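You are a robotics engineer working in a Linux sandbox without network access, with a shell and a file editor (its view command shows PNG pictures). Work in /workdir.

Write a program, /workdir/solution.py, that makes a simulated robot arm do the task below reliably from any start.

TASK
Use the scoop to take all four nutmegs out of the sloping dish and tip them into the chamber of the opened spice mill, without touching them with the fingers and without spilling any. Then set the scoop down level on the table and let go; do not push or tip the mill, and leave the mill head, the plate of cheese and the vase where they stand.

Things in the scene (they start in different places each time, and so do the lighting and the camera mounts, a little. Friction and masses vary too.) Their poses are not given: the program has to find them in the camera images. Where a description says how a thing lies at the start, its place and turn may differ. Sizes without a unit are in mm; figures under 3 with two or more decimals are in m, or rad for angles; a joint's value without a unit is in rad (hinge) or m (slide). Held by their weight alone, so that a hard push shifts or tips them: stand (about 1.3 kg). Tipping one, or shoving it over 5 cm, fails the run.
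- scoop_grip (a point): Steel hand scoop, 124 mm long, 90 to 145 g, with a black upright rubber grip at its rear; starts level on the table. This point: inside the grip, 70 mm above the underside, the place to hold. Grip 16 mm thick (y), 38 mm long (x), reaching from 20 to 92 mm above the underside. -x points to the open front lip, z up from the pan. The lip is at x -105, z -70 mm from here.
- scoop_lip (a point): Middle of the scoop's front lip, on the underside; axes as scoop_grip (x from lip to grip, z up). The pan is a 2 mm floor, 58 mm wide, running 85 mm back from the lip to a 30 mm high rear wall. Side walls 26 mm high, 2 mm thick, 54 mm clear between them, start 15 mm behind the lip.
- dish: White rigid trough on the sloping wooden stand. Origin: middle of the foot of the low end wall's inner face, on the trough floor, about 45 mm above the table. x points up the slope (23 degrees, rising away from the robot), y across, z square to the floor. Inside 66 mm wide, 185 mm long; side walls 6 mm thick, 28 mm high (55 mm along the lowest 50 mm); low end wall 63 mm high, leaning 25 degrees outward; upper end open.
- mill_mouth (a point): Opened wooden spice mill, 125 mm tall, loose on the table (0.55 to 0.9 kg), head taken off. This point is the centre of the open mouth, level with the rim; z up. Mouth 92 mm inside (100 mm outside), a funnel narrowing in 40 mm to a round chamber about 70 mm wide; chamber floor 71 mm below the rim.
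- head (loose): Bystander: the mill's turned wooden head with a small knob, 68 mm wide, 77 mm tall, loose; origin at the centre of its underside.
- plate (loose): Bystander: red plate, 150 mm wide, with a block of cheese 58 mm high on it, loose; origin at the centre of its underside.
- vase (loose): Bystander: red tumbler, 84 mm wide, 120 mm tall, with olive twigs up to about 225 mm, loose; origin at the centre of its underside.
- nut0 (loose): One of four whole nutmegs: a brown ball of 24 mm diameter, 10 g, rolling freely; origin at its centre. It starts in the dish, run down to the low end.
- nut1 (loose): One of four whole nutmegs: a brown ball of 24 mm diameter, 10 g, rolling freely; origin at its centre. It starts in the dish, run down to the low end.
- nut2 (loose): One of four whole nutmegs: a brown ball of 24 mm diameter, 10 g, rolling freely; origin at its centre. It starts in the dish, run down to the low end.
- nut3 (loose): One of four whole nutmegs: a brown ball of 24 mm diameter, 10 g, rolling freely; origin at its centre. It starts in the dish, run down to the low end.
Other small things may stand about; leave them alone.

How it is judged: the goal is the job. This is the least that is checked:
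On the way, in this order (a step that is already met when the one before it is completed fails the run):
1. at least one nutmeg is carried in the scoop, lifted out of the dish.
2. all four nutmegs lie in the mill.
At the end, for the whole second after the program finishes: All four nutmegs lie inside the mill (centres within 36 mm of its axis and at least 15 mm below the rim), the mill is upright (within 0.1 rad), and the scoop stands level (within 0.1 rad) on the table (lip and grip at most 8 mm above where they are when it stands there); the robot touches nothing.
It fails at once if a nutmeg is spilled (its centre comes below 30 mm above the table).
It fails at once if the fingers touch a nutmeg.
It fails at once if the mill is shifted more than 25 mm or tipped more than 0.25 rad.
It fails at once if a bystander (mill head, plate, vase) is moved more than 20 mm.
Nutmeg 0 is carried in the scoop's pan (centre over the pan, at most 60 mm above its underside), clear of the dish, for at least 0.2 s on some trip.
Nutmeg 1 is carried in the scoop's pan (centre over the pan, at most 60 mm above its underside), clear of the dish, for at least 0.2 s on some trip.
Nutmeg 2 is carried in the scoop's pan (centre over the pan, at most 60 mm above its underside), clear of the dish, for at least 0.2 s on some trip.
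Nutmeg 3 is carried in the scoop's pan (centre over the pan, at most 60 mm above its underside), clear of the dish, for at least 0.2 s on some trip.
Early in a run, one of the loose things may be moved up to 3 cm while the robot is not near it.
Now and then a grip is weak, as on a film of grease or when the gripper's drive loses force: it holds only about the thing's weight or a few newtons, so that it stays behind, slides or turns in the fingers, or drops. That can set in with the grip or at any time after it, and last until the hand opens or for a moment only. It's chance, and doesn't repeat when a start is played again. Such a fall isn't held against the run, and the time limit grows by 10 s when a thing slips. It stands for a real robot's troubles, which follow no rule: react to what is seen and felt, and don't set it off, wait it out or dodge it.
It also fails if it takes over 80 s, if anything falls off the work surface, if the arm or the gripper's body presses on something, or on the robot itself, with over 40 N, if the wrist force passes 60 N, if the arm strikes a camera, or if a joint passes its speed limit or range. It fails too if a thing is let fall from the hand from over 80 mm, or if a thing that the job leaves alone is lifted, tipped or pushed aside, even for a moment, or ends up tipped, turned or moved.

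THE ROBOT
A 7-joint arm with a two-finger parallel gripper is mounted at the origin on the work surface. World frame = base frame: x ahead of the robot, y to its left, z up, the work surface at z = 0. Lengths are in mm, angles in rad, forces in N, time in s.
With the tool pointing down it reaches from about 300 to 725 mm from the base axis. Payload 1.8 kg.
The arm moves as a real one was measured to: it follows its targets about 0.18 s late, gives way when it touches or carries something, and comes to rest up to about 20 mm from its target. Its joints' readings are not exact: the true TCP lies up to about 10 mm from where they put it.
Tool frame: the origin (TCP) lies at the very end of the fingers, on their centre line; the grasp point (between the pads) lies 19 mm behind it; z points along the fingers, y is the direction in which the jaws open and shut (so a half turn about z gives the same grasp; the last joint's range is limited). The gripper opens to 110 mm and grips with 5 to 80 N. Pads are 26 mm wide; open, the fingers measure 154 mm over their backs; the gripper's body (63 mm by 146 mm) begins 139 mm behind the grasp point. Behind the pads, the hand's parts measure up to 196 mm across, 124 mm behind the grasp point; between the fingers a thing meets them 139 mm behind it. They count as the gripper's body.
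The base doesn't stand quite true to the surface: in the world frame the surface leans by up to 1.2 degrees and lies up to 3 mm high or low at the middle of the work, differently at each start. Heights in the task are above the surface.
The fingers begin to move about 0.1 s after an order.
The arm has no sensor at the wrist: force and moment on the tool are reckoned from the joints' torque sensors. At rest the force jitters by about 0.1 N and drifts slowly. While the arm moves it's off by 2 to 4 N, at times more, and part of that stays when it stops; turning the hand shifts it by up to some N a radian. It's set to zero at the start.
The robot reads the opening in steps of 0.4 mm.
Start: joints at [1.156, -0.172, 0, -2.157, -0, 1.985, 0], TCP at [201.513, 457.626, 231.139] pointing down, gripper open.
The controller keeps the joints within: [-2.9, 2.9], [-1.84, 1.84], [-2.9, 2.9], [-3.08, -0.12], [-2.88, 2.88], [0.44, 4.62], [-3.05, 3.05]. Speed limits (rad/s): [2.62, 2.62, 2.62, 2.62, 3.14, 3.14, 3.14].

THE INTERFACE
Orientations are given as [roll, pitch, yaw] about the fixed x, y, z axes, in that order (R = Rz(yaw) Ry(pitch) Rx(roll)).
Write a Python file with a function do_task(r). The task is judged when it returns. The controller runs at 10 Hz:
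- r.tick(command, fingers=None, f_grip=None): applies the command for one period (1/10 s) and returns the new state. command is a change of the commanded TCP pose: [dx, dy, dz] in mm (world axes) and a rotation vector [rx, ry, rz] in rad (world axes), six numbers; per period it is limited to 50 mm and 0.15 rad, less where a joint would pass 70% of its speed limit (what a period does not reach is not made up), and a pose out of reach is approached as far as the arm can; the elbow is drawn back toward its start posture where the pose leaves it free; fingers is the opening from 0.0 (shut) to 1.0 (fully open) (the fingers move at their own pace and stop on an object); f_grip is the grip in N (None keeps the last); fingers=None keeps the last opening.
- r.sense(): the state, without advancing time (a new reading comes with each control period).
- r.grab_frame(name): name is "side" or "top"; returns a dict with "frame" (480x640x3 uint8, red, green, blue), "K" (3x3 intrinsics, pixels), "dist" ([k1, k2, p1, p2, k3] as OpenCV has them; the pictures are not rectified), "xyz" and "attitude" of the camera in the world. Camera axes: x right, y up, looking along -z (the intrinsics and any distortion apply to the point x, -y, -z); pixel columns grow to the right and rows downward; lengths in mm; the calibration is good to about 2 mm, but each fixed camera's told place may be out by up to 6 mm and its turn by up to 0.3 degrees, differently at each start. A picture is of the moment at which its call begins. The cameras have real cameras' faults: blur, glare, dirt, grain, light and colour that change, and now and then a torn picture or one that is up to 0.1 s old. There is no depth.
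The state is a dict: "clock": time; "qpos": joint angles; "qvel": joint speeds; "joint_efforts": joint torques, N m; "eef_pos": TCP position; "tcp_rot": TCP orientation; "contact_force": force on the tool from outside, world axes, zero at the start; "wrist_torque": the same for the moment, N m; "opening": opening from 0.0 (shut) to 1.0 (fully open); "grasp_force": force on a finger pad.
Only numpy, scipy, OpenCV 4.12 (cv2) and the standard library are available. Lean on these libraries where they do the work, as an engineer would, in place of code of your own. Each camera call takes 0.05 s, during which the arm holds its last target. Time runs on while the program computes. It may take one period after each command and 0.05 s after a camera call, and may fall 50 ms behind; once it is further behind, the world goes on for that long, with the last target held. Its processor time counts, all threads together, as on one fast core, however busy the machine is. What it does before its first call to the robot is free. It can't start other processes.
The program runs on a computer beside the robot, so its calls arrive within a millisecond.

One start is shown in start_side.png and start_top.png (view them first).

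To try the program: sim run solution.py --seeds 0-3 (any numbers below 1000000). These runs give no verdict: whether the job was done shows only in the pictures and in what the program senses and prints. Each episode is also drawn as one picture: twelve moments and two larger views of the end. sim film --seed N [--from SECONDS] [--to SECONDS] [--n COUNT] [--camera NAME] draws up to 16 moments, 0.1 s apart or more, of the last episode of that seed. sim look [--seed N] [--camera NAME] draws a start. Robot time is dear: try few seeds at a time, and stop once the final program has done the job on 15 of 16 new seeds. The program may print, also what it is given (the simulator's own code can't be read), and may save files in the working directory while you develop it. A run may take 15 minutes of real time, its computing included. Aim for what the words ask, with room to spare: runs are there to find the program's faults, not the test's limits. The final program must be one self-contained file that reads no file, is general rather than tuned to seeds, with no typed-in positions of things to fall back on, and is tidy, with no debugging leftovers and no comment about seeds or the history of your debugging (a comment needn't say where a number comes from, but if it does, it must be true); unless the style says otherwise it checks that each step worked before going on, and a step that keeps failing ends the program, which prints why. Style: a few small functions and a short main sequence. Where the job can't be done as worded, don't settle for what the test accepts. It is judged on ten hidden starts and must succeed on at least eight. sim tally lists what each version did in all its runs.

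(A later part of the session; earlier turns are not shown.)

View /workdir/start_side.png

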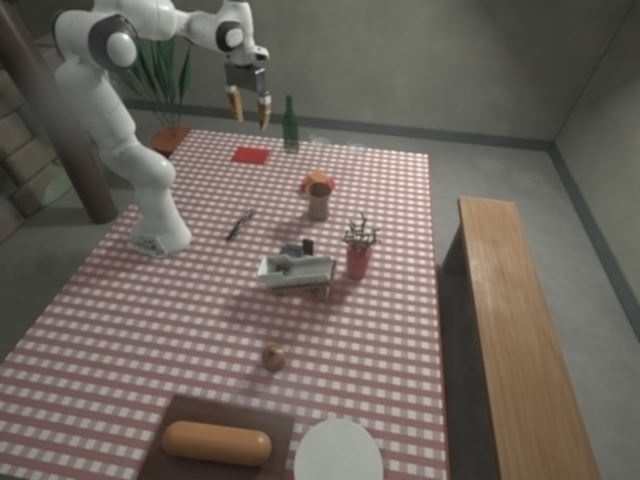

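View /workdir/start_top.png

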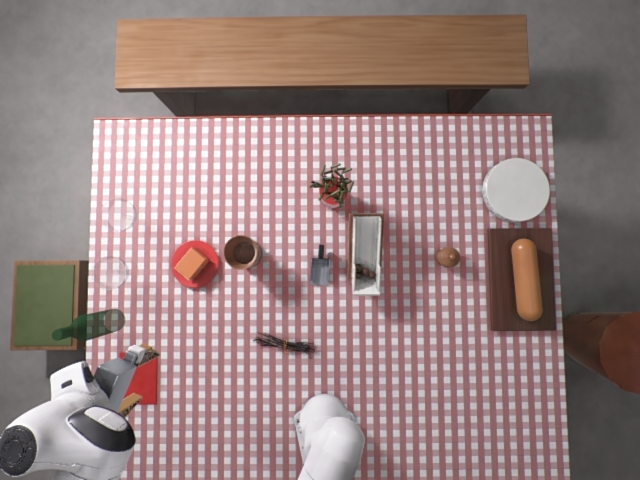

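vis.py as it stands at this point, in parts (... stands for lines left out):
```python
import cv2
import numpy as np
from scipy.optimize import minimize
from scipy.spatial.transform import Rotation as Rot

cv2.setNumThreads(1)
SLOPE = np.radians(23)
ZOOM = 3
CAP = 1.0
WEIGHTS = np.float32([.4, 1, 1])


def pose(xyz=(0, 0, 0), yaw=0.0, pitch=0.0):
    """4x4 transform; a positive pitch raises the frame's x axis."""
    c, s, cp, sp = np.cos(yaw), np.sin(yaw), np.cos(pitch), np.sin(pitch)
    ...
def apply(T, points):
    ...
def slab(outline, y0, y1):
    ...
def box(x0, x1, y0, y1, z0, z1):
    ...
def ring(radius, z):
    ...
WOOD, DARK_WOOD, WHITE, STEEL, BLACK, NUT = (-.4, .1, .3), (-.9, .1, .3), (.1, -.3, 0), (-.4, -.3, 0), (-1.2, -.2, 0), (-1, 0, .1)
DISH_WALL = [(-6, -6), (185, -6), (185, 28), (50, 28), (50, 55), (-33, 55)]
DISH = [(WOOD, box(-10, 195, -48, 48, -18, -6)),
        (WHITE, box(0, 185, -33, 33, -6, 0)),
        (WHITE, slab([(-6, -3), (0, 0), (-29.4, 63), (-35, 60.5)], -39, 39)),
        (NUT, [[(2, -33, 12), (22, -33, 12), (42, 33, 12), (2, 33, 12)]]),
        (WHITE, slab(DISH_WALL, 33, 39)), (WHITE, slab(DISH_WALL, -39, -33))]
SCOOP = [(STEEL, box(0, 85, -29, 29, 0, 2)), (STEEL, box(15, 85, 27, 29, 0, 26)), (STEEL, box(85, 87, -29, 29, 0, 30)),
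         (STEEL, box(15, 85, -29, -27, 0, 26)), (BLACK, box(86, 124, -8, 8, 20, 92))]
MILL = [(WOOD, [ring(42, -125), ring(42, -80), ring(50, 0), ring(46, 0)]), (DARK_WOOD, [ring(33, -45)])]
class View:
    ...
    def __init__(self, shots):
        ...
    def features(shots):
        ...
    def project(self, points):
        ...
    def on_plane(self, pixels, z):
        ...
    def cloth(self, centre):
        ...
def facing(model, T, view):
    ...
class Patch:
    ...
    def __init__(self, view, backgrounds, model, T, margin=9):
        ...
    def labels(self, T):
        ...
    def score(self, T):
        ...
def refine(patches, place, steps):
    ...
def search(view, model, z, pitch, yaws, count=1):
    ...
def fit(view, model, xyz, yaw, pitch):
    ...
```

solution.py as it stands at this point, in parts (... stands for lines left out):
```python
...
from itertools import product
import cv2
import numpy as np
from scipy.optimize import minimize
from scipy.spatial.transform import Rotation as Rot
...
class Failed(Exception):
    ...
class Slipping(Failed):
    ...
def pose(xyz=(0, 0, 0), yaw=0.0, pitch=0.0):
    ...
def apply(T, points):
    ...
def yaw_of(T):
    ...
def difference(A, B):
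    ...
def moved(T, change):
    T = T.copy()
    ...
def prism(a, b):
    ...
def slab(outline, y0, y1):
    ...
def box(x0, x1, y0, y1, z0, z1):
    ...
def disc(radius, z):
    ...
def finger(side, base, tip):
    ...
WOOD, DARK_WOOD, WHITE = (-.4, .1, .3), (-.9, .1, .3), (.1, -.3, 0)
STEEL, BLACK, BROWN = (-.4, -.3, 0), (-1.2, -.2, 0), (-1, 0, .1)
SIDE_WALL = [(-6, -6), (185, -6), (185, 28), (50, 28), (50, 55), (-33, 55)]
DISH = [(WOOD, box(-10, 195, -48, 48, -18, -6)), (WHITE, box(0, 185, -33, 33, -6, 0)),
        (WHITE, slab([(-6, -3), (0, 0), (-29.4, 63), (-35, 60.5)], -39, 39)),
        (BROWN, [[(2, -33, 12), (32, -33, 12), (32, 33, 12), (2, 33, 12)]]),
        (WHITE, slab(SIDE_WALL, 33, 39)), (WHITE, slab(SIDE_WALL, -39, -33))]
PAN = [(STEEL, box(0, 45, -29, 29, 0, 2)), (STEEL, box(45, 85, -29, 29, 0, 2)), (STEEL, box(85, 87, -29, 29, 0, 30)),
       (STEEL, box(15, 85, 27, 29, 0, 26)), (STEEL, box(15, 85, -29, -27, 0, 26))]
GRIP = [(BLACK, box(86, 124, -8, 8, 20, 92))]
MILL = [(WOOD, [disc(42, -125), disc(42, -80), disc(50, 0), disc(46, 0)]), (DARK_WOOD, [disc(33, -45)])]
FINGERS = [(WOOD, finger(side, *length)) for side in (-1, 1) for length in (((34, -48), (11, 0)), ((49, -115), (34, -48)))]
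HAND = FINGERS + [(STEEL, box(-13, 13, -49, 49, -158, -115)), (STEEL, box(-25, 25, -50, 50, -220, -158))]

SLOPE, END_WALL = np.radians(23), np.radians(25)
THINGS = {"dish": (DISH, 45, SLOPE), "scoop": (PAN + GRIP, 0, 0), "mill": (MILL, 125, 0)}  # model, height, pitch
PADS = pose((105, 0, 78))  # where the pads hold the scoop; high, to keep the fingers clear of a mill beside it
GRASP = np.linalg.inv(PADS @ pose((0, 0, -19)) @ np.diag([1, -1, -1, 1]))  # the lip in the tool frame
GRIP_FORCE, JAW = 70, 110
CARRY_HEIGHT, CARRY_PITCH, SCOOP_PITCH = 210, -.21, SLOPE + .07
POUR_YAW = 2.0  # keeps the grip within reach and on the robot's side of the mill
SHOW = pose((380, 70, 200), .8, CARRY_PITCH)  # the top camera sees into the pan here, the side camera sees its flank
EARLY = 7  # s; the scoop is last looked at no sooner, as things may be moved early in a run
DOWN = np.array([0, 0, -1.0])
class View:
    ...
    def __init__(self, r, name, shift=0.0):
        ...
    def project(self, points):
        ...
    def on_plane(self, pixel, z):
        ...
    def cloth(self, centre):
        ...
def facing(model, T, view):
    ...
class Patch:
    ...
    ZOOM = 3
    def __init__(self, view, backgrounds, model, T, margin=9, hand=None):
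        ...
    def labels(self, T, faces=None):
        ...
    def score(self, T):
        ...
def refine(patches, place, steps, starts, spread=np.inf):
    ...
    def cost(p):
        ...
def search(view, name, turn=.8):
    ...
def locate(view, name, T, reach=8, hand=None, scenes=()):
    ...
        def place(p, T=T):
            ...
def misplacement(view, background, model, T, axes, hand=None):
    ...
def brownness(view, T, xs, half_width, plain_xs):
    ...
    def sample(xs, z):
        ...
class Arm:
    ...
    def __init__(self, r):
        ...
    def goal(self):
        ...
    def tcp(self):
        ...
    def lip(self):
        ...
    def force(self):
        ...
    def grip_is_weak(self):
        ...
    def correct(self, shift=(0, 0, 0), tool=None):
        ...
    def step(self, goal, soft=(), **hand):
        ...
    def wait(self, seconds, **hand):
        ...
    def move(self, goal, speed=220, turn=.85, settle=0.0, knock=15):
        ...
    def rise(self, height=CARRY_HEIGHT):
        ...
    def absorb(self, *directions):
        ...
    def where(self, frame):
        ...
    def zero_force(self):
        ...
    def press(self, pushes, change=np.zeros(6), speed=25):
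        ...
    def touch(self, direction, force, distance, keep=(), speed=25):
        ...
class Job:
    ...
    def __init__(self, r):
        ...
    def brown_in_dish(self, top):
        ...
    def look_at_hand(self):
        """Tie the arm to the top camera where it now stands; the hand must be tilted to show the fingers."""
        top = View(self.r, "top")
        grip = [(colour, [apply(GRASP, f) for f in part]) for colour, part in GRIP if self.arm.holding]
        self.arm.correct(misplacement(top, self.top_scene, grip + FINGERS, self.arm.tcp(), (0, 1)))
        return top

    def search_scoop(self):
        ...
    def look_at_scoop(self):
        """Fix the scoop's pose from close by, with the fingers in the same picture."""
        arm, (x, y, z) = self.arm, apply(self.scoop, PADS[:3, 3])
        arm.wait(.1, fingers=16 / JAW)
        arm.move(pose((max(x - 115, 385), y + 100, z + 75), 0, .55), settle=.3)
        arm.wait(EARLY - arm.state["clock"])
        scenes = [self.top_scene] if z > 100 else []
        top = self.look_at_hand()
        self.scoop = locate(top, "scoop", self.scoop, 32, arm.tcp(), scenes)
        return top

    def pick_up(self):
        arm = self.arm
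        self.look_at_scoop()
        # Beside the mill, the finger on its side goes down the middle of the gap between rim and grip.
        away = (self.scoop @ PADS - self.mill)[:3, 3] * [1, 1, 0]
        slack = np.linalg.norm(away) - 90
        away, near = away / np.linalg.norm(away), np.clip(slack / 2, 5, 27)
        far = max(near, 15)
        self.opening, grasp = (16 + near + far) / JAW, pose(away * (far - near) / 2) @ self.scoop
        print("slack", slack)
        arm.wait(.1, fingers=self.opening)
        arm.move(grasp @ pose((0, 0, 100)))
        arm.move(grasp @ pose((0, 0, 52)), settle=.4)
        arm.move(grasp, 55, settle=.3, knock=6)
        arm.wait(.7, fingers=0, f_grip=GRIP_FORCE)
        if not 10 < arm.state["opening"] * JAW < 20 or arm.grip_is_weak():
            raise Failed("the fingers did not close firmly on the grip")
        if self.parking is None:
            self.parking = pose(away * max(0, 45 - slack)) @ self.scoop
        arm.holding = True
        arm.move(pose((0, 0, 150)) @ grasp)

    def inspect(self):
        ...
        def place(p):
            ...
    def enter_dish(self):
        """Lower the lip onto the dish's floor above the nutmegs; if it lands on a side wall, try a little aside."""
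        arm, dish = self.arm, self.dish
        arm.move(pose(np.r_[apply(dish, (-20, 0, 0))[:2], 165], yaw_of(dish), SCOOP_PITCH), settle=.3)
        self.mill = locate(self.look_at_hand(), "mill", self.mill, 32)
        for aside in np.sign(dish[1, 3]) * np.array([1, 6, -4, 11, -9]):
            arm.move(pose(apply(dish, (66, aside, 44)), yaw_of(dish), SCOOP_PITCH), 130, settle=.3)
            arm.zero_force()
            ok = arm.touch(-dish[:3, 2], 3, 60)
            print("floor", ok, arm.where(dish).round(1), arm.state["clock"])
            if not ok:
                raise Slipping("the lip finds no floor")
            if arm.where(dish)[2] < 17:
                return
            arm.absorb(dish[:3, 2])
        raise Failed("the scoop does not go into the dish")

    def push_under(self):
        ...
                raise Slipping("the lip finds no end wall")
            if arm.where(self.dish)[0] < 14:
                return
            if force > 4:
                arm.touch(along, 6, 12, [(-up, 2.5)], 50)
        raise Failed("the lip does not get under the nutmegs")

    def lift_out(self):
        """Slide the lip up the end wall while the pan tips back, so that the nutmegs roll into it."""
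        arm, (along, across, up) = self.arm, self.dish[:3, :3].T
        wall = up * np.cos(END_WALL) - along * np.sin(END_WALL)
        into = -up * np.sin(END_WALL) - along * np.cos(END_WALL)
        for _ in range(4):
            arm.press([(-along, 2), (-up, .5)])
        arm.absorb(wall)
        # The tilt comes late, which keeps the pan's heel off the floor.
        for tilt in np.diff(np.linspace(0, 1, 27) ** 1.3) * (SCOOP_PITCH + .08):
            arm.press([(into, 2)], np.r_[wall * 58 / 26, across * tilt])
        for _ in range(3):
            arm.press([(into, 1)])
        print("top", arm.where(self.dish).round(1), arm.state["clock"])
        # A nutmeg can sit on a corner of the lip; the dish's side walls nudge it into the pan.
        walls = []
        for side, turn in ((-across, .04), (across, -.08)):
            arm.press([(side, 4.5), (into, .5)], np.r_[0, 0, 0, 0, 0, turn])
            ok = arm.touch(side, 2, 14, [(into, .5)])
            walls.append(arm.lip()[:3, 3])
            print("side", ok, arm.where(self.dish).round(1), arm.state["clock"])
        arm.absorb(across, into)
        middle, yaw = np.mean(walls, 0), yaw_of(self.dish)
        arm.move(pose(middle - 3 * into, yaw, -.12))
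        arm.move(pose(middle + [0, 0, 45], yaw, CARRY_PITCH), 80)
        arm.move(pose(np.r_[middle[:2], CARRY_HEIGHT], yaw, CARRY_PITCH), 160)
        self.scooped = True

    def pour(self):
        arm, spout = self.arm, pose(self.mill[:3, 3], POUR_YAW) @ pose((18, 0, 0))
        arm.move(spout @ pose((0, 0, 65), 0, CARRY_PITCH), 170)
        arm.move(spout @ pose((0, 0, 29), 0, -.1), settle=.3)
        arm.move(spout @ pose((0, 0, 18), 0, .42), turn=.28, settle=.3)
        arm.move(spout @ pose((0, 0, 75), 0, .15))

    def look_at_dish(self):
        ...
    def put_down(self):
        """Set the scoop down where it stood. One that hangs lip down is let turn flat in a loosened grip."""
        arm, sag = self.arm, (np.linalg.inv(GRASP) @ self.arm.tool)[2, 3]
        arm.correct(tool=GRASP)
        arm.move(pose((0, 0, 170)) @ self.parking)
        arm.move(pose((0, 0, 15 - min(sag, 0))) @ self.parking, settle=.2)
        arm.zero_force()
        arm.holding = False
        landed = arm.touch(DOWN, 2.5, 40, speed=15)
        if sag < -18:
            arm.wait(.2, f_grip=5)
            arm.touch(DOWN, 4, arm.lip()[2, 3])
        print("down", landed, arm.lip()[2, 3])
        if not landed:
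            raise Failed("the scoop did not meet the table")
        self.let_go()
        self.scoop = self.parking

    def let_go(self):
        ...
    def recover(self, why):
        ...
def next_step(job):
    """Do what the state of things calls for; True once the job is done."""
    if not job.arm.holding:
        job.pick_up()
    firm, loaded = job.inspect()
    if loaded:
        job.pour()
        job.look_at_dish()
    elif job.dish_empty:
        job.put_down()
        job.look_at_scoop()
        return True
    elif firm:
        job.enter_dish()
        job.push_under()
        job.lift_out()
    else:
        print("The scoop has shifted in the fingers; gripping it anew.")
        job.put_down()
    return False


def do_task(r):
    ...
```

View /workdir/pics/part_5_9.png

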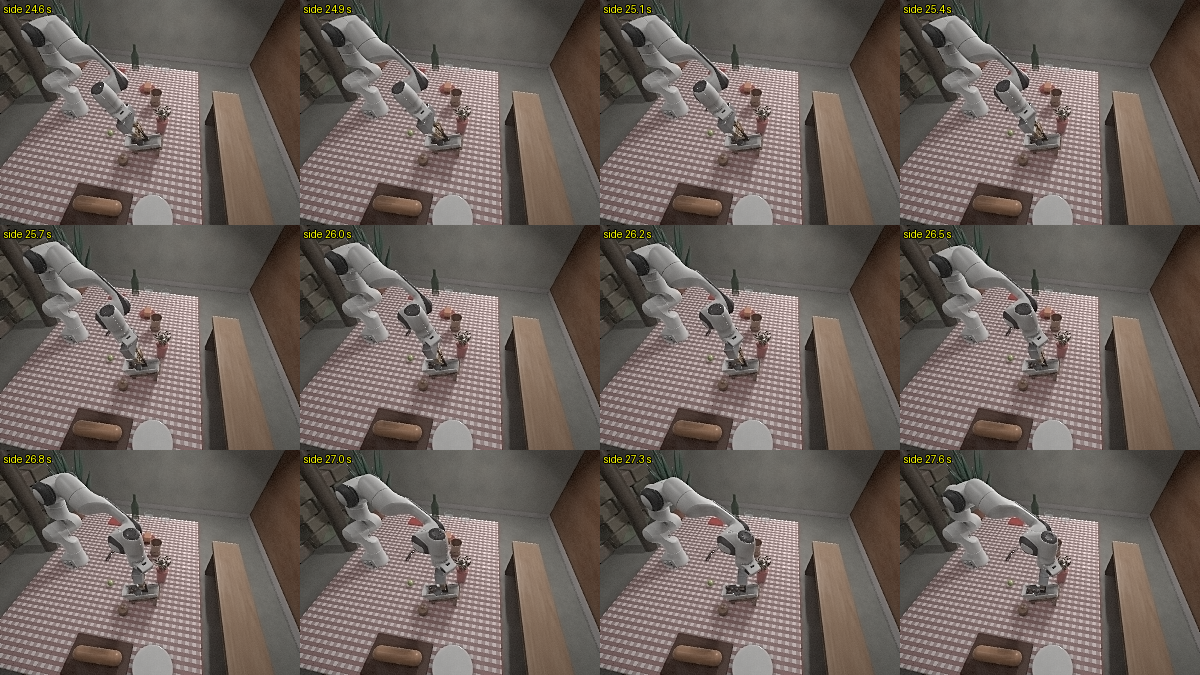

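```bash
cd /workdir && sim film --seed 9 --from 24.6 --to 27.0 --n 4 --camera side; python3 -c "
import cv2,glob,os
f=max(glob.glob('pics/part_*_9.png'),key=os.path.getmtime);print(f,cv2.imread(f).shape)"
```

```text
picture: /workdir/pics/part_6_9.png
pics/part_6_9.png (900, 1200, 3)
```

```bash
cd /workdir && cat > zf.py <<'E'
# zf.py seed cam x y half t0 t1 t2 ... : zoomed film
import sys,subprocess,cv2,numpy as np
s,cam,x,y,h=sys.argv[1],sys.argv[2],*map(int,sys.argv[3:6]);ts=sys.argv[6:];T=[]
for a,b in zip(ts[::2],ts[1::2]):
    o=subprocess.run(f'sim film --seed {s} --from {a} --to {b} --n 4 --camera {cam}',shell=True,capture_output=True,text=True).stdout
    im=cv2.imread(o.split('picture: ')[1].strip())
    for k,t in enumerate(np.linspace(float(a),float(b),4)):
        f=im[k//2*450:,k%2*600:][y-h:y+h,x-h:x+h];f=cv2.resize(f,(360,360),interpolation=cv2.INTER_CUBIC).astype(float)
        f=np.clip((f-f.min())/(np.percentile(f,98)-f.min()),0,1)**.8*255;f=f.astype(np.uint8);cv2.putText(f,'%.1f'%t,(3,18),0,.6,(0,255,255),2);T.append(f)
cv2.imwrite('pics/zf.png',np.vstack([np.hstack(T[i:i+4]) for i in range(0,len(T),4)]))
E
python3 zf.py 9 side 278 278 50 24.6 26.1 26.5 27.7
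```

View /workdir/pics/zf.png

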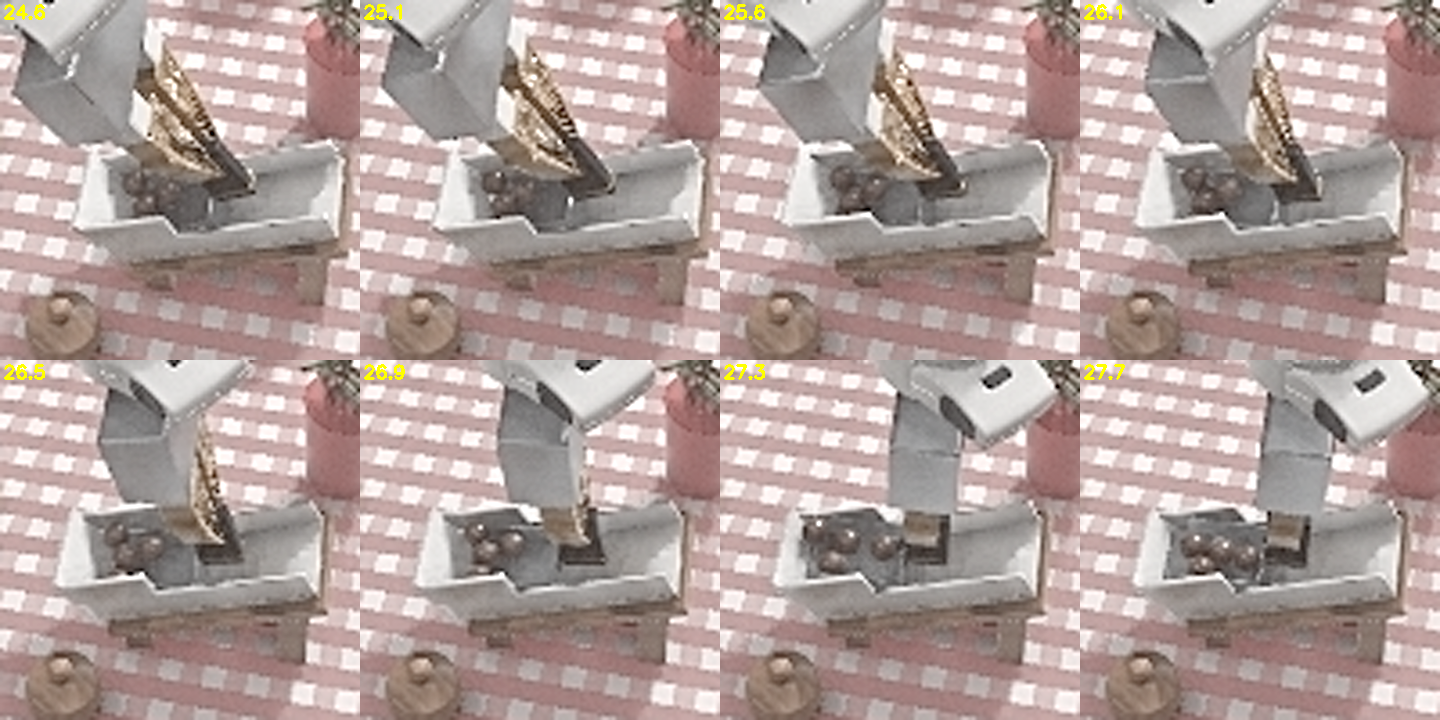

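```bash
cd /workdir && cat > climb.py <<'E'
import pickle,sys,numpy as np,cv2
W=np.radians(25);wall=np.array([-np.sin(W),0,np.cos(W)]);into=np.array([-np.cos(W),0,-np.sin(W)])
np.set_printoptions(linewidth=250,formatter={'float':lambda x:'%5.1f'%x})
for s in sys.argv[1:]:
    L=pickle.load(open(f'data/r{s}.pkl','rb'))['log']
    P=[];
    for l in L:
        if l['dish'] is None: continue
        D=np.linalg.inv(l['dish']);P.append(np.r_[(D@l['lip'])[:3,3],D[:3,:3]@l['F'],np.degrees(np.arcsin(l['goal'][2,0])),l['st']['clock'],(D@l['goal'])[:3,3]+D[:3,:3]@l['trim'][:3]])
    P=np.array(P);k=[i for i in range(1,len(P)) if P[i,0]<16 and abs(P[i,1])<20 and P[i,2]<20 and P[i,6]<26.98 and P[i-1,6]>=26.98]
    for i in k:
        Q=P[i-8:i+54:2];o=P[i-8:i,:3];o=o[np.argmax(o@into)]
        print('seed',s,'t %.1f'%P[i,7],o);print(' s',(Q[:,:3]-o)@wall);print(' d',(Q[:,:3]-o)@into);print(' N',-Q[:,3:6]@into);print(' T',-Q[:,3:6]@wall);print(' c',(Q[:,8:11]-Q[:,:3])@into)
E
python3 climb.py 0 1 2 3 5 6 7 8 9; python3 zf.py 4 top 0 0 1 2>/dev/null; sim film --seed 4 --from 27 --to 33 --n 4 --camera top
```

```text
seed 0 t 26.0 [  5.3   2.1   4.9]
 s [ -0.3  -0.0   0.0   0.0   0.0   1.0   6.4  13.9  16.3  17.9  24.0  29.9  33.3  37.2  41.3  45.5  50.1  54.5  55.9  56.1  56.3  56.3  56.5  59.0  62.6  61.2  59.7  60.0  59.9  59.7  59.4]
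 d [ -0.0  -0.1  -0.0   0.0  -0.1  -1.2  -1.0  -0.3   0.0   0.5   1.1   1.4   1.6   1.8   2.0   2.4   2.7   2.6   1.8   1.3   1.1   1.0   0.9   1.3   2.6   3.5   3.6   4.0   4.1   3.9   3.6]
 N [  5.1   5.5   6.4   6.4   5.9   3.5   2.1   2.1   2.6   2.4   1.8   2.3   1.7   1.5   1.4   1.4   2.7   2.4   1.9   0.7  -1.2   0.2  -0.8  -0.4   0.1   0.1   0.4   2.4   3.5   2.5   0.1]
 T [  2.1   1.9   1.7   1.6   1.3   1.8   0.8   1.1   1.0   0.8   1.3   1.7   0.3   0.2   0.4   1.7   2.3   2.4   0.6   2.3   2.6   2.5   2.6   2.0   1.9   1.3   2.3   2.1   1.3   0.6   0.6]
 c [  9.1  12.3  11.9   8.0   4.2   1.9   0.8  -0.3  -0.5  -1.3  -2.3  -2.2  -2.7  -2.6  -2.5  -2.6  -2.6  -3.8  -4.4  -4.8  -4.6  -3.0  -1.8  -1.1  -1.4  -2.0  -2.0  -3.0  -4.9  -7.5 -10.3]
seed 1 t 25.2 [  1.0  -1.7  -1.5]
 s [ -0.5  -0.3   0.0   0.0   0.0   1.3   5.0  13.7  21.5  21.9  22.9  27.6  34.2  39.2  42.1  45.1  50.4  56.5  56.0  56.1  55.9  55.8  56.0  56.5  57.1  57.0  56.9  56.8  56.5  56.7  56.8]
 d [ -0.9  -0.5   0.0  -0.1  -0.1  -0.1  -0.4  -0.2  -0.2  -0.2  -0.0   0.2   0.3   0.4   0.6   0.8   0.9   1.0   1.0   0.8  -0.3  -1.6  -1.5  -1.8  -2.2  -3.0  -3.5  -4.3  -6.2  -7.3  -7.5]
 N [  3.8   4.4   5.3   4.6   4.1   3.8   3.3   2.6   2.4   2.2   2.0   2.5   2.9   1.9   2.6   2.4   3.1   3.8   2.5   1.7   2.0   1.2   1.0   2.2   1.4   0.8   1.7   0.5   0.4   0.1   0.0]
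 T [ -0.2  -0.0  -0.0   0.3   0.4   1.6   1.8   1.4   1.0  -0.8   0.9   0.7  -0.1   0.8   0.7   0.9  -0.1  -0.2  -0.1   0.4   1.0   0.6   1.2   2.0   2.1   0.3   0.0   0.2   0.1  -0.1   0.0]
 c [  8.7  10.8  10.1   7.4   5.2   3.2   2.1   0.7   0.8   0.9   0.4   0.4  -0.4  -1.2  -1.9  -2.3  -2.6  -4.5  -6.4  -8.0  -8.1  -8.0  -8.0  -7.6  -8.1  -7.7  -7.5  -7.3  -5.2  -3.7  -2.7]
seed 2 t 24.7 [ -1.9   0.2   6.5]
 s [ -2.3  -0.9   0.0   0.1   0.1   1.1   5.5  14.8  20.2  19.5  22.3  29.1  34.9  38.1  40.5  45.2  51.1  55.8  55.9  56.1  56.2  56.3  56.7  56.6  56.0  56.1  56.2  56.4  56.3  55.6  56.2]
 d [ -2.2  -0.1   0.0  -0.1  -0.1  -0.8  -1.8  -1.6  -1.1  -0.7  -0.7  -0.9  -0.8  -0.6  -0.6  -0.4  -0.3  -0.2  -0.1  -0.7  -1.0  -1.6  -4.3  -7.5  -8.5  -8.5  -8.8  -9.2  -9.6 -10.4 -10.5]
 N [  3.2   4.3   4.4   4.2   4.2   4.6   1.8  -0.0   1.4   1.7   2.5   2.6   0.3   1.5   2.3   3.0   2.1   2.6   2.9   1.8   1.1   1.3   0.4   1.1   1.5   1.6   1.1   0.7   0.5   0.5   0.1]
 T [ -1.7   0.2   1.1   1.0   0.7   0.6   1.1   1.6  -1.3  -0.3   0.8   1.4   0.5   0.2  -0.3  -0.5  -0.2  -1.2  -2.3   0.6  -0.7   0.1  -0.1   0.6   0.1   0.2   0.6   0.6   0.1   0.2   0.1]
 c [  1.1   2.3   2.2   0.2  -1.7  -3.2  -3.6  -3.2  -2.0  -2.0  -2.1  -2.7  -3.1  -2.0  -1.7  -2.4  -3.2  -4.1  -5.7  -6.7  -7.5  -7.6  -5.6  -2.6  -1.8  -2.3  -2.3  -1.9  -1.0   0.5   1.0]
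seed 3 t 24.6 [  1.9  -1.1   1.4]
 s [ -0.5  -0.0   0.0   0.0   0.1   2.2   5.5  13.9  20.9  20.8  22.3  27.7  34.1  37.8  40.4  45.2  50.8  55.7  55.5  56.4  56.8  57.0  57.9  58.4  58.8  59.3  59.3  59.3  58.5  58.3  58.2]
 d [ -0.5  -0.1   0.0  -0.0  -0.1   1.6   1.5   1.7   1.8   1.7   1.7   1.8   1.9   2.1   2.2   2.3   2.4   2.6   2.7   2.5   2.5   2.7   2.6   2.6   2.9   3.1   3.2   3.2   3.0   2.9   2.5]
 N [  3.8   4.4   4.8   4.2   3.7   2.4   2.6   1.6   1.7   2.6   2.7   1.4   1.0   2.5   2.8   2.4   3.0   2.3   1.3  -0.7  -0.6   2.0   2.3   1.6   2.1   1.4   1.5   0.5   2.0   1.4   0.6]
 T [ -1.9  -0.3  -0.5  -0.3  -0.1   1.9   2.0   2.0   1.4   0.1   2.2   1.5   1.1   1.6   2.3   1.7   1.7   1.3   0.0   0.7   0.9   0.7   1.4   2.6   2.9   3.3   2.8   2.8   2.7   2.5   1.0]
 c [  7.2   9.5   9.4   7.1   5.4   3.5   3.4   2.9   3.1   3.6   3.1   2.4   2.8   3.3   2.7   2.1   1.2  -0.2  -1.1  -0.4   1.1   1.8   0.8  -0.3  -1.7  -3.1  -3.8  -4.5  -4.8  -5.7  -6.0]
seed 5 t 25.5 [ -0.1  -2.0  -3.6]
 s [ -0.8  -0.2  -0.0  -0.0  -0.0   0.1   4.6  12.8  15.9  17.3  23.5  30.2  32.8  36.2  42.1  46.6  51.0  55.6  54.7  55.8  55.8  55.6  55.8  56.5  57.4  57.7  57.9  58.1  58.1  58.0  58.3]
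 d [ -0.8  -0.1  -0.0  -0.0  -0.0  -0.4  -0.6  -0.2  -0.1  -0.1   0.1   0.3   0.3   0.5   0.7   0.9   1.0   1.2   1.2   0.9   0.4  -0.8  -0.9  -1.2  -1.7  -1.8  -1.9  -2.0  -2.0  -2.3  -2.8]
 N [  3.6   4.3   4.5   4.6   4.4   3.0   2.2   2.2   1.8   2.6   2.3   1.9   3.0   1.9   2.4   2.6   1.7   2.7   2.0   2.0   1.8   1.1   0.5   1.5   1.4   1.2   0.7   1.4   0.9   1.7   1.2]
 T [ -0.0   2.1   2.6   2.6   2.5   1.6   1.0   1.0   1.4   1.1   0.9   0.0   1.2   0.4   1.1   0.9   1.9   1.2   2.5   1.4   0.5   1.5   2.3   2.7   2.6   2.1   1.5   2.3   2.7   4.0   3.3]
 c [  5.3   7.4   7.5   5.2   2.9   1.7   1.3   0.6   0.1  -0.3  -1.1  -1.3  -1.3  -2.1  -2.6  -3.2  -3.8  -4.9  -5.9  -6.9  -7.8  -7.7  -7.9  -7.1  -7.0  -7.5  -7.8  -8.2  -8.8  -9.0  -9.4]
seed 6 t 26.7 [  6.1   4.5  -0.9]
 s [ -0.2   0.0   0.0   0.0   0.0   0.8   4.9  13.7  16.4  16.8  20.4  27.2  32.8  36.0  40.0  43.4  46.9  50.3  52.2  52.9  53.4  64.9  68.2  67.7  66.8  63.5  63.2  62.8  62.5  61.8  61.7]
 d [ -0.2  -0.1   0.0  -0.0  -0.1   0.1   0.2   0.3   0.4   0.8   2.7   7.6  11.3  11.7  10.8   9.3   7.6   5.7   4.3   4.1   4.1  11.9  15.2  15.3  15.7  16.2  16.2  16.2  16.2  16.3  16.1]
 N [  3.4   4.1   4.8   4.5   4.0   3.3   2.2   1.7   1.7   0.1  -0.6  -0.6  -0.3  -0.6  -0.2   0.6   2.9   4.5   4.0   2.9   1.8  -1.1  -0.3  -0.0   1.6   1.8   0.6   0.8   0.5   0.6  -0.7]
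 T [ -0.7   0.4  -0.0   0.1   0.4   1.6   2.3   3.1   4.3   4.4   5.8   6.1   6.6   5.8   5.2   4.1   3.9   3.1   2.5   4.3   1.9   0.9   1.8   0.5  -1.0  -2.0  -2.5  -3.6  -3.9  -4.1  -3.1]
 c [  8.7  11.5  11.7   9.2   7.2   5.2   4.2   4.0   4.6   4.4   4.7   2.1   0.9   3.0   6.5  10.1  13.4  14.9  14.4  13.2  12.5   5.3   2.6   3.3   3.2   2.3   1.8   1.5   1.3   0.4  -1.9]
seed 7 t 61.7 [  0.9   3.0  -0.4]
 s [ -0.0  -0.0   0.0   0.0  -0.2   0.7   4.2  10.5  16.1  19.8  23.9  28.5  33.4  38.5  43.2  46.8  51.1  55.9  55.3  56.2  56.2  56.4  57.2  57.4  57.8  58.4  58.4  58.5  58.9  59.6  59.8]
 d [ -0.2  -0.1   0.0  -0.0  -0.2  -0.1  -0.0   0.5   0.8   1.0   1.3   1.6   1.9   2.3   2.6   3.0   3.5   3.9   4.3   3.7   3.6   3.6   2.9   2.6   2.7   2.4   2.3   2.1   2.4   3.3   3.3]
 N [  5.3   5.8   6.2   6.4   4.7   4.4   4.1   2.5   2.9   3.3   3.2   3.5   3.8   2.7   2.1   2.2   2.1   1.5   2.3   0.6  -0.0   1.6   0.5  -0.3   0.5  -1.0  -0.4  -0.2   0.1  -0.2   0.1]
 T [  1.7   1.6   1.5   1.6   1.7   2.3   2.9   3.5   3.6   2.9   1.9   1.8   1.8   1.6   2.0   1.5   2.6   2.4   1.0   1.5   1.8   2.3   2.6   2.7   2.8   3.4   2.0   1.9   1.6   1.9   2.2]
 c [ 19.0  21.9  21.4  17.5  14.1  12.0   9.9   7.4   6.7   5.7   4.5   2.9   1.5  -0.5  -1.2  -2.0  -2.5  -3.7  -5.0  -5.5  -5.3  -5.2  -5.2  -4.3  -3.8  -3.4  -2.4  -1.5  -1.1  -1.7  -1.2]
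seed 8 t 25.0 [ -2.3   1.0   0.6]
 s [ -1.2  -0.1   0.0  -0.0  -0.1   0.6   4.0   8.3  13.0  18.9  24.3  27.2  31.2  35.4  39.0  43.8  56.5  63.6  61.3  61.2  61.0  60.8  60.3  59.8  59.8  58.7  58.5  58.0  57.1  56.9  56.9]
 d [ -1.3  -0.2   0.0  -0.0  -0.2  -0.2  -0.2   1.5   4.5   8.6  11.8  10.7   9.5   7.9   5.9   4.4   9.6  14.0  13.0  11.5  10.9  10.3   9.5   8.5   8.5   7.2   6.9   5.9   4.5   3.1   2.3]
 N [  2.6   3.6   6.2   5.8   4.5   3.1   1.5   0.4  -0.5   0.5  -0.2   2.1   1.3   1.3   2.6   3.8   2.5   2.2   3.4   2.2   1.9   1.8   1.7   1.2   1.0   1.6   1.2   1.2   1.3   1.3   2.0]
 T [ -0.3   2.6   2.3   2.1   2.5   2.3   5.4   4.8   5.9   5.3   5.0   5.3   4.1   3.3   3.5   2.2  -0.6  -1.3  -4.6  -3.9  -3.7  -4.5  -3.7  -3.9  -4.1  -3.4  -1.8  -0.9  -0.4  -0.5  -2.4]
 c [  5.7   9.7  10.3   6.8   3.8   2.1   1.4   0.7  -0.8  -2.9  -4.1  -1.3   0.1   2.5   4.8   6.4  -0.2  -6.1  -8.2  -8.9  -9.7 -10.5 -10.9 -11.0 -11.5 -11.1 -11.5 -11.2 -10.6  -9.8 -10.2]
seed 9 t 24.7 [ -0.3  -0.6   2.6]
 s [ -1.1  -0.1   0.0  -0.0  -0.0   0.7   3.8  10.5  14.6  18.0  23.8  27.1  30.6  34.4  38.6  42.2  45.9  61.0  61.5  61.8  61.9  61.9  61.9  61.9  62.0  61.5  60.9  60.0  59.5  59.3  59.1]
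 d [ -1.4  -0.1   0.0  -0.0  -0.0  -0.1  -0.4   3.8   6.3   8.6  11.3  10.6   9.4   7.6   5.7   3.5   1.2  12.0  11.6  11.6  11.4  11.4  11.4  11.5  11.5  11.6  11.3  10.9  10.8  10.9  11.0]
 N [  2.8   3.4   4.2   4.0   4.0   2.1   0.4  -0.2   0.9   1.0  -1.2  -0.2   2.0   2.2   3.0   3.9   6.5   3.1   3.6   0.8   0.2   0.1   1.3   2.7   2.9  -0.2  -1.1  -0.2   0.8   0.7   0.4]
 T [ -2.1   0.5   0.9   1.0   1.0   2.7   5.8   5.4   6.6   6.5   6.9   5.1   4.5   4.5   2.9   2.4  -0.3   1.6  -2.2  -0.5  -1.3  -2.7  -3.1  -3.7  -3.5  -0.7  -0.3  -3.5  -5.8  -6.0  -6.3]
 c [  8.4  10.4  11.1   9.2   7.4   5.8   6.3   3.7   3.2   2.1   1.6   5.0   8.1  10.6  13.1  15.0  16.5   3.0   0.4  -1.8  -1.6  -1.2  -1.2  -2.6  -4.7  -6.1  -5.0  -3.3  -2.8  -3.3   1.0]
picture: /workdir/pics/part_9_4.png
```

```bash
cd /workdir && cat > zg.py <<'E'
# zg.py cam seed:t0:t1 ... : film zoomed on the dish's low end
from off import *
import subprocess
cam=sys.argv[1];T=[]
for a in sys.argv[2:]:
    s,t0,t1=a.split(':');d=load(s);D=d['log'][0]['dish'];v=view(d,2 if cam=='top' else 5)
    c=v.project(apply(D,(15,0,25)))*600/640
    o=subprocess.run(f'sim film --seed {s} --from {t0} --to {t1} --n 4 --camera {cam}',shell=True,capture_output=True,text=True).stdout
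    im=cv2.imread(o.split('picture: ')[1].strip());x,y=c.round().astype(int);h=24
    for k,t in enumerate(np.linspace(float(t0),float(t1),4)):
        f=im[k//2*450:,k%2*600:][y-h:y+h,x-h:x+h];f=cv2.resize(f,(300,300),interpolation=cv2.INTER_LANCZOS4).astype(float)
        f=np.clip((f-f.min())/(np.percentile(f,90)-f.min()),0,1)**.7*255;f=f.astype(np.uint8);cv2.putText(f,'%s %.1f'%(s,t),(3,18),0,.6,(255,0,0),2);T.append(f)
cv2.imwrite('pics/zf.png',np.vstack([np.hstack(T[i:i+4]) for i in range(0,len(T),4)]))
E
head -20 off.py; sed -i '1s/^/import sys\n/' zg.py; python3 zg.py side 9:24.6:26.7 8:24.9:27.0 6:26.6:29.6 3:24.5:26.6 1:25.1:27.2
```

View /workdir/pics/zf.png

```text
import pickle,sys,time,warnings
import solution as S
from solution import *
np.set_printoptions(precision=1,suppress=True,linewidth=200)
class Play:
    def __init__(s,d,idx): s.it=iter(d['shots'][idx-2:idx+1])
    def grab_frame(s,n): return next(s.it)[2]
def load(s): return pickle.load(open(f'data/r{s}.pkl','rb'))
def view(d,idx,shift=0.): return View(Play(d,idx),'',shift)
def tcp(d,idx):
    st=d['shots'][idx][1]; return moved(np.eye(4),np.r_[st['eef_pos'],Rot.from_euler('xyz',st['tcp_rot']).as_rotvec()])
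def draw(d,idx,v,model,T,c,n=60,f=8):
    c=(v.project(c)-n/2).round()
    im=cv2.warpAffine(d['shots'][idx][2]['frame'][...,::-1].copy(),np.c_[np.eye(2)*f,-c*f],(n*f,n*f),flags=cv2.INTER_CUBIC)
    lab=np.zeros(im.shape[:2],np.uint8); p=Patch(v,[v.image],model,T)
    for i,x in enumerate(p.faces): cv2.fillPoly(lab,[((v.project(apply(T,x))-c)*f*16).astype(np.int32)],i+1,8,4)
    e=(lab!=np.roll(lab,1,0))|(lab!=np.roll(lab,1,1)); im[e]=im[e]*.4+np.array([0,150,0]); return im
def sheet(ims,n,name='z'):
    ims=ims+[ims[0]*0]*(-len(ims)%n); cv2.imwrite(f'pics/{name}.png',np.vstack([np.hstack(ims[i:i+n]) for i in range(0,len(ims),n)]))
```

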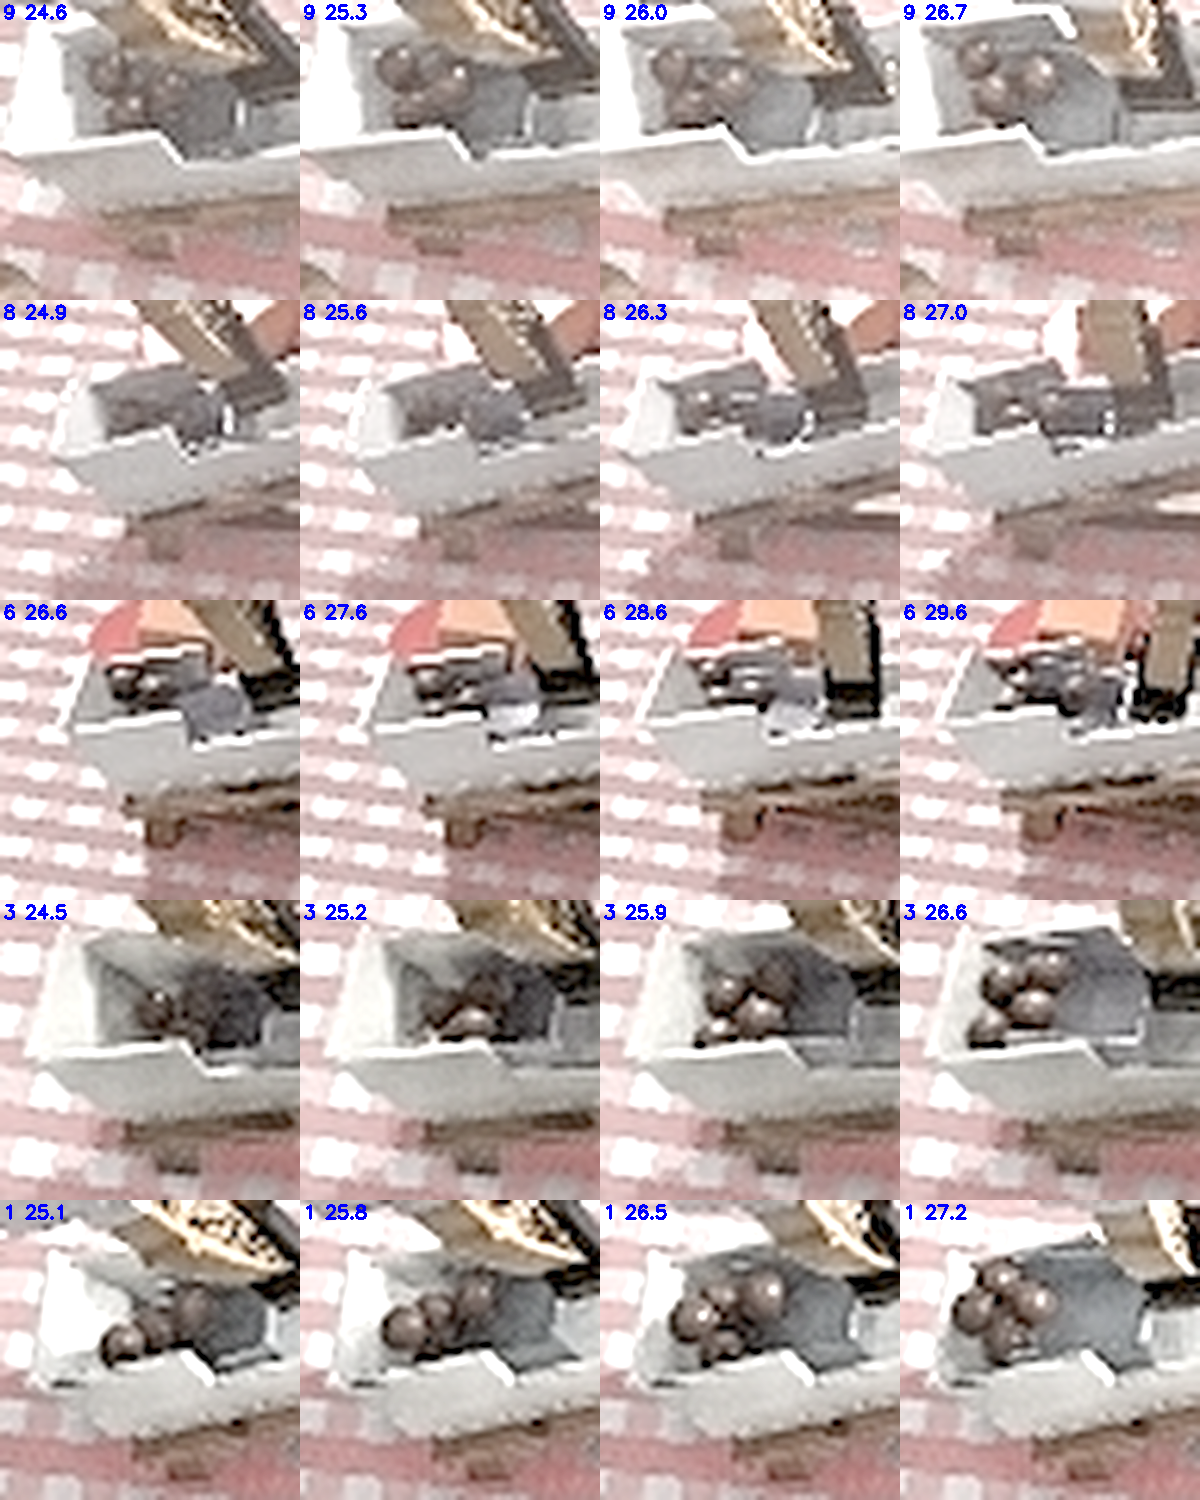

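```bash
cd /workdir && sed -i 's/apply(D,(15,0,25))/apply(D,(5,0,45))/; s/h=24/h=28/' zg.py && python3 zg.py side 4:26.4:29.1 4:30.0:31.8 4:32.0:32.6 && cp pics/zf.png pics/a.png && python3 zg.py top 4:26.4:29.1 4:30.0:31.8 && python3 -c "
import cv2,numpy as np;cv2.imwrite('pics/zf.png',np.vstack([cv2.imread('pics/a.png'),cv2.imread('pics/zf.png')]))"
```

View /workdir/pics/zf.png

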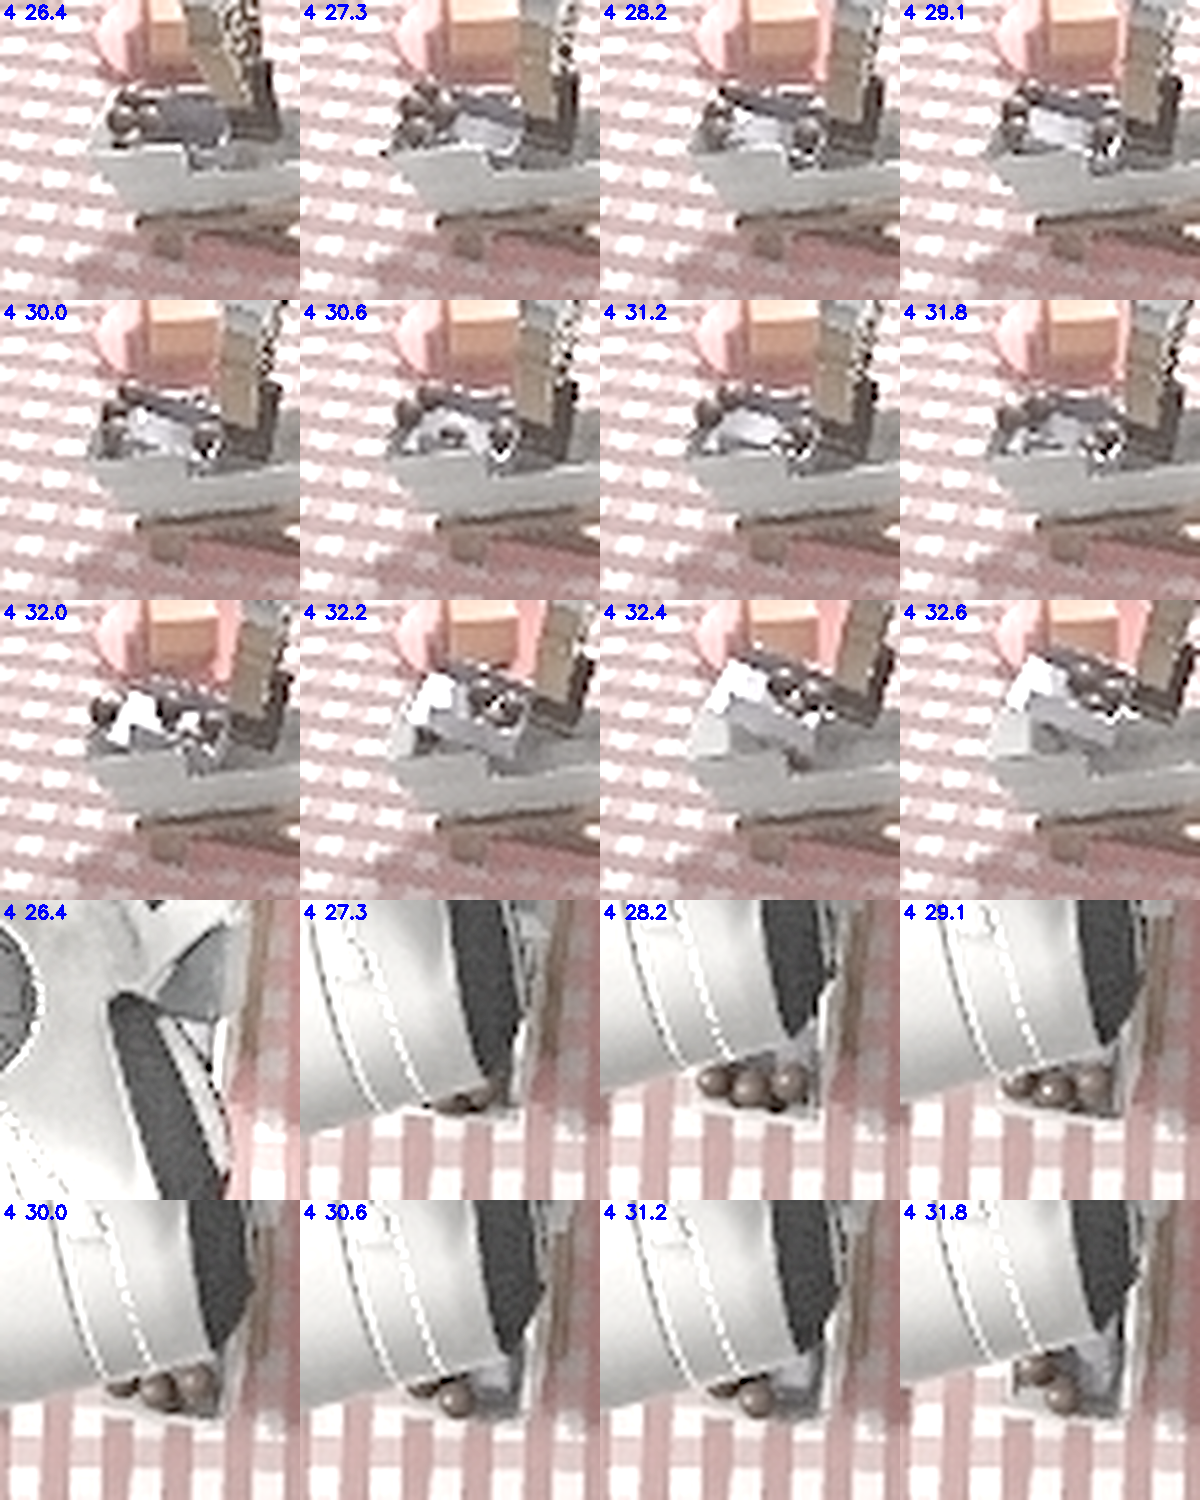

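```bash
cd /workdir && cat ed.py && cp solution.py v_prev.py && python3 - <<'E'
from ed import *
s=open('solution.py').read()
a=s.index('    def lift_out(self):'); b=s.index('    def pour(self):')
s=s[:a]+'''    def climb(self):
        """Lead the lip up along the end wall while the pan tips back, so that the nutmegs roll into it.

        A small gap to the wall keeps nutmegs from being pinched; it is widened when one drags all the same.
        """
        arm, (along, across, up) = self.arm, self.dish[:3, :3].T
        wall, into = (self.dish @ END_WALL)[:3, [0, 2]].T * [[1], [-1]]
        for _ in range(4):
            arm.press([(-along, -2), (-up, .5)])
        arm.absorb(along, up)
        arm.press([], np.r_[-3 * into, 0, 0, 0])
        spare = 3
        for tilt in np.diff(np.linspace(0, 1, 23) ** 1.3) * (SCOOP_PITCH + .07):  # late, to keep the heel off the floor
            while spare and -arm.force() @ wall > 3.5:
                arm.press([], np.r_[-2 * into - wall, 0, 0, 0])
                spare -= 1
            arm.press([], np.r_[wall * 48 / 22, across * tilt])
        arm.zero_force()
        print("up", arm.where(self.dish).round(1), spare)
        arm.touch(into, 1.5, 14)
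        arm.absorb(into)
        print("top", arm.where(self.dish).round(1), arm.state["clock"])

    def lift_out(self):
        """Let the dish's side walls nudge in a nutmeg that sits on a corner of the lip, then rise."""
        arm, across, yaw, walls = self.arm, self.dish[:3, 1], yaw_of(self.dish), []
        for side, turn in ((-across, .04), (across, -.08)):
            arm.press([(side, 4.5)], np.r_[0, 0, 0, 0, 0, turn])
            ok = arm.touch(side, 2, 12)
            walls.append(arm.lip()[:3, 3])
            print("side", ok, arm.where(self.dish).round(1), arm.state["clock"])
        arm.absorb(across)
        middle = np.mean(walls, 0)
        arm.move(pose(middle + [0, 0, 2], yaw, -.09))
        arm.move(pose(middle + [0, 0, 50], yaw, CARRY_PITCH), 80)
        arm.move(pose(np.r_[middle[:2], CARRY_HEIGHT], yaw, CARRY_PITCH), 160)
        self.scooped = True

'''+s[b:]
s=s.replace('''SLOPE, END_WALL = np.radians(23), np.radians(25)
''','''SLOPE = np.radians(23)
END_WALL = pose(pitch=np.radians(115)) @ np.diag([1, -1, -1, 1])  # in the dish's frame: x up the wall, z out of it
''')
s=s.replace('''        job.lift_out()
''','''        job.climb()
        job.lift_out()
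''')
s=s.replace('''        job.put_down()
        job.look_at_scoop()
''','''        job.put_down()
        if job.arm.state["clock"] < TIME_LIMIT - 6:
            job.look_at_scoop()
''')
s=s.replace('''DOWN = np''','''TIME_LIMIT = 80
DOWN = np''')
s=s.replace('''        arm.wait(.7, fingers=0, f_grip=GRIP_FORCE)
        if not 10''','''        arm.wait(.7, fingers=0, f_grip=GRIP_FORCE)
        if arm.grip_is_weak():
            print("The grip is weak; closing the fingers anew.")
            arm.wait(.6, fingers=self.opening)
            arm.wait(.7, fingers=0)
        if not 10''')
s=s.replace('''        landed = arm.touch(DOWN, 2.5, 40, speed=15)
        if sag < -18:
            arm.wait(.2, f_grip=5)
            arm.touch(DOWN, 4, arm.lip()[2, 3])
        print("down", landed, arm.lip()[2, 3])
        if not landed:
''','''        arm.touch(DOWN, 2.5, arm.lip()[2, 3] + 15, speed=18)
        if sag < -18:
            arm.wait(.2, f_grip=5)
            arm.touch(DOWN, 4, arm.lip()[2, 3] + 5)
        print("down", arm.lip()[2, 3])
        if abs(arm.lip()[2, 3]) > 14:
''')
s=s.replace("(66, aside, 44)","(64, aside, 40)")
s=s.replace("    return top\n\n    def pick_up","\n    def pick_up").replace("scenes)\n    \n","scenes)\n\n")
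open('solution.py','w').write(s)
E
python3 -c "
from solution import *
print((END_WALL)[:3,[0,2]].T*[[1],[-1]])"; sed -n 404,416p solution.py
```

```text
s=open('solution.py').read()
def rep(a,b):
    global s
    assert s.count(a)==1,a
    s=s.replace(a,b)
def span(a,b,new):
    global s
    i=s.index(a);j=s.index(b,i) if b else len(s)
    s=s[:i]+new+s[j:]
def save(): open('solution.py','w').write(s)
[[-0.42261826  0.          0.90630779]
 [-0.90630779 -0.         -0.42261826]]
            self.scoop = self.dish @ pose((32, 0, 0))

    def look_at_scoop(self):
        """Fix the scoop's pose from close by, with the fingers in the same picture."""
        arm, (x, y, z) = self.arm, apply(self.scoop, PADS[:3, 3])
        arm.wait(.1, fingers=16 / JAW)
        arm.move(pose((max(x - 115, 385), y + 100, z + 75), 0, .55), settle=.3)
        arm.wait(EARLY - arm.state["clock"])
        scenes = [self.top_scene] if z > 100 else []
        top = self.look_at_hand()
        self.scoop = locate(top, "scoop", self.scoop, 32, arm.tcp(), scenes)

    def pick_up(self):
```

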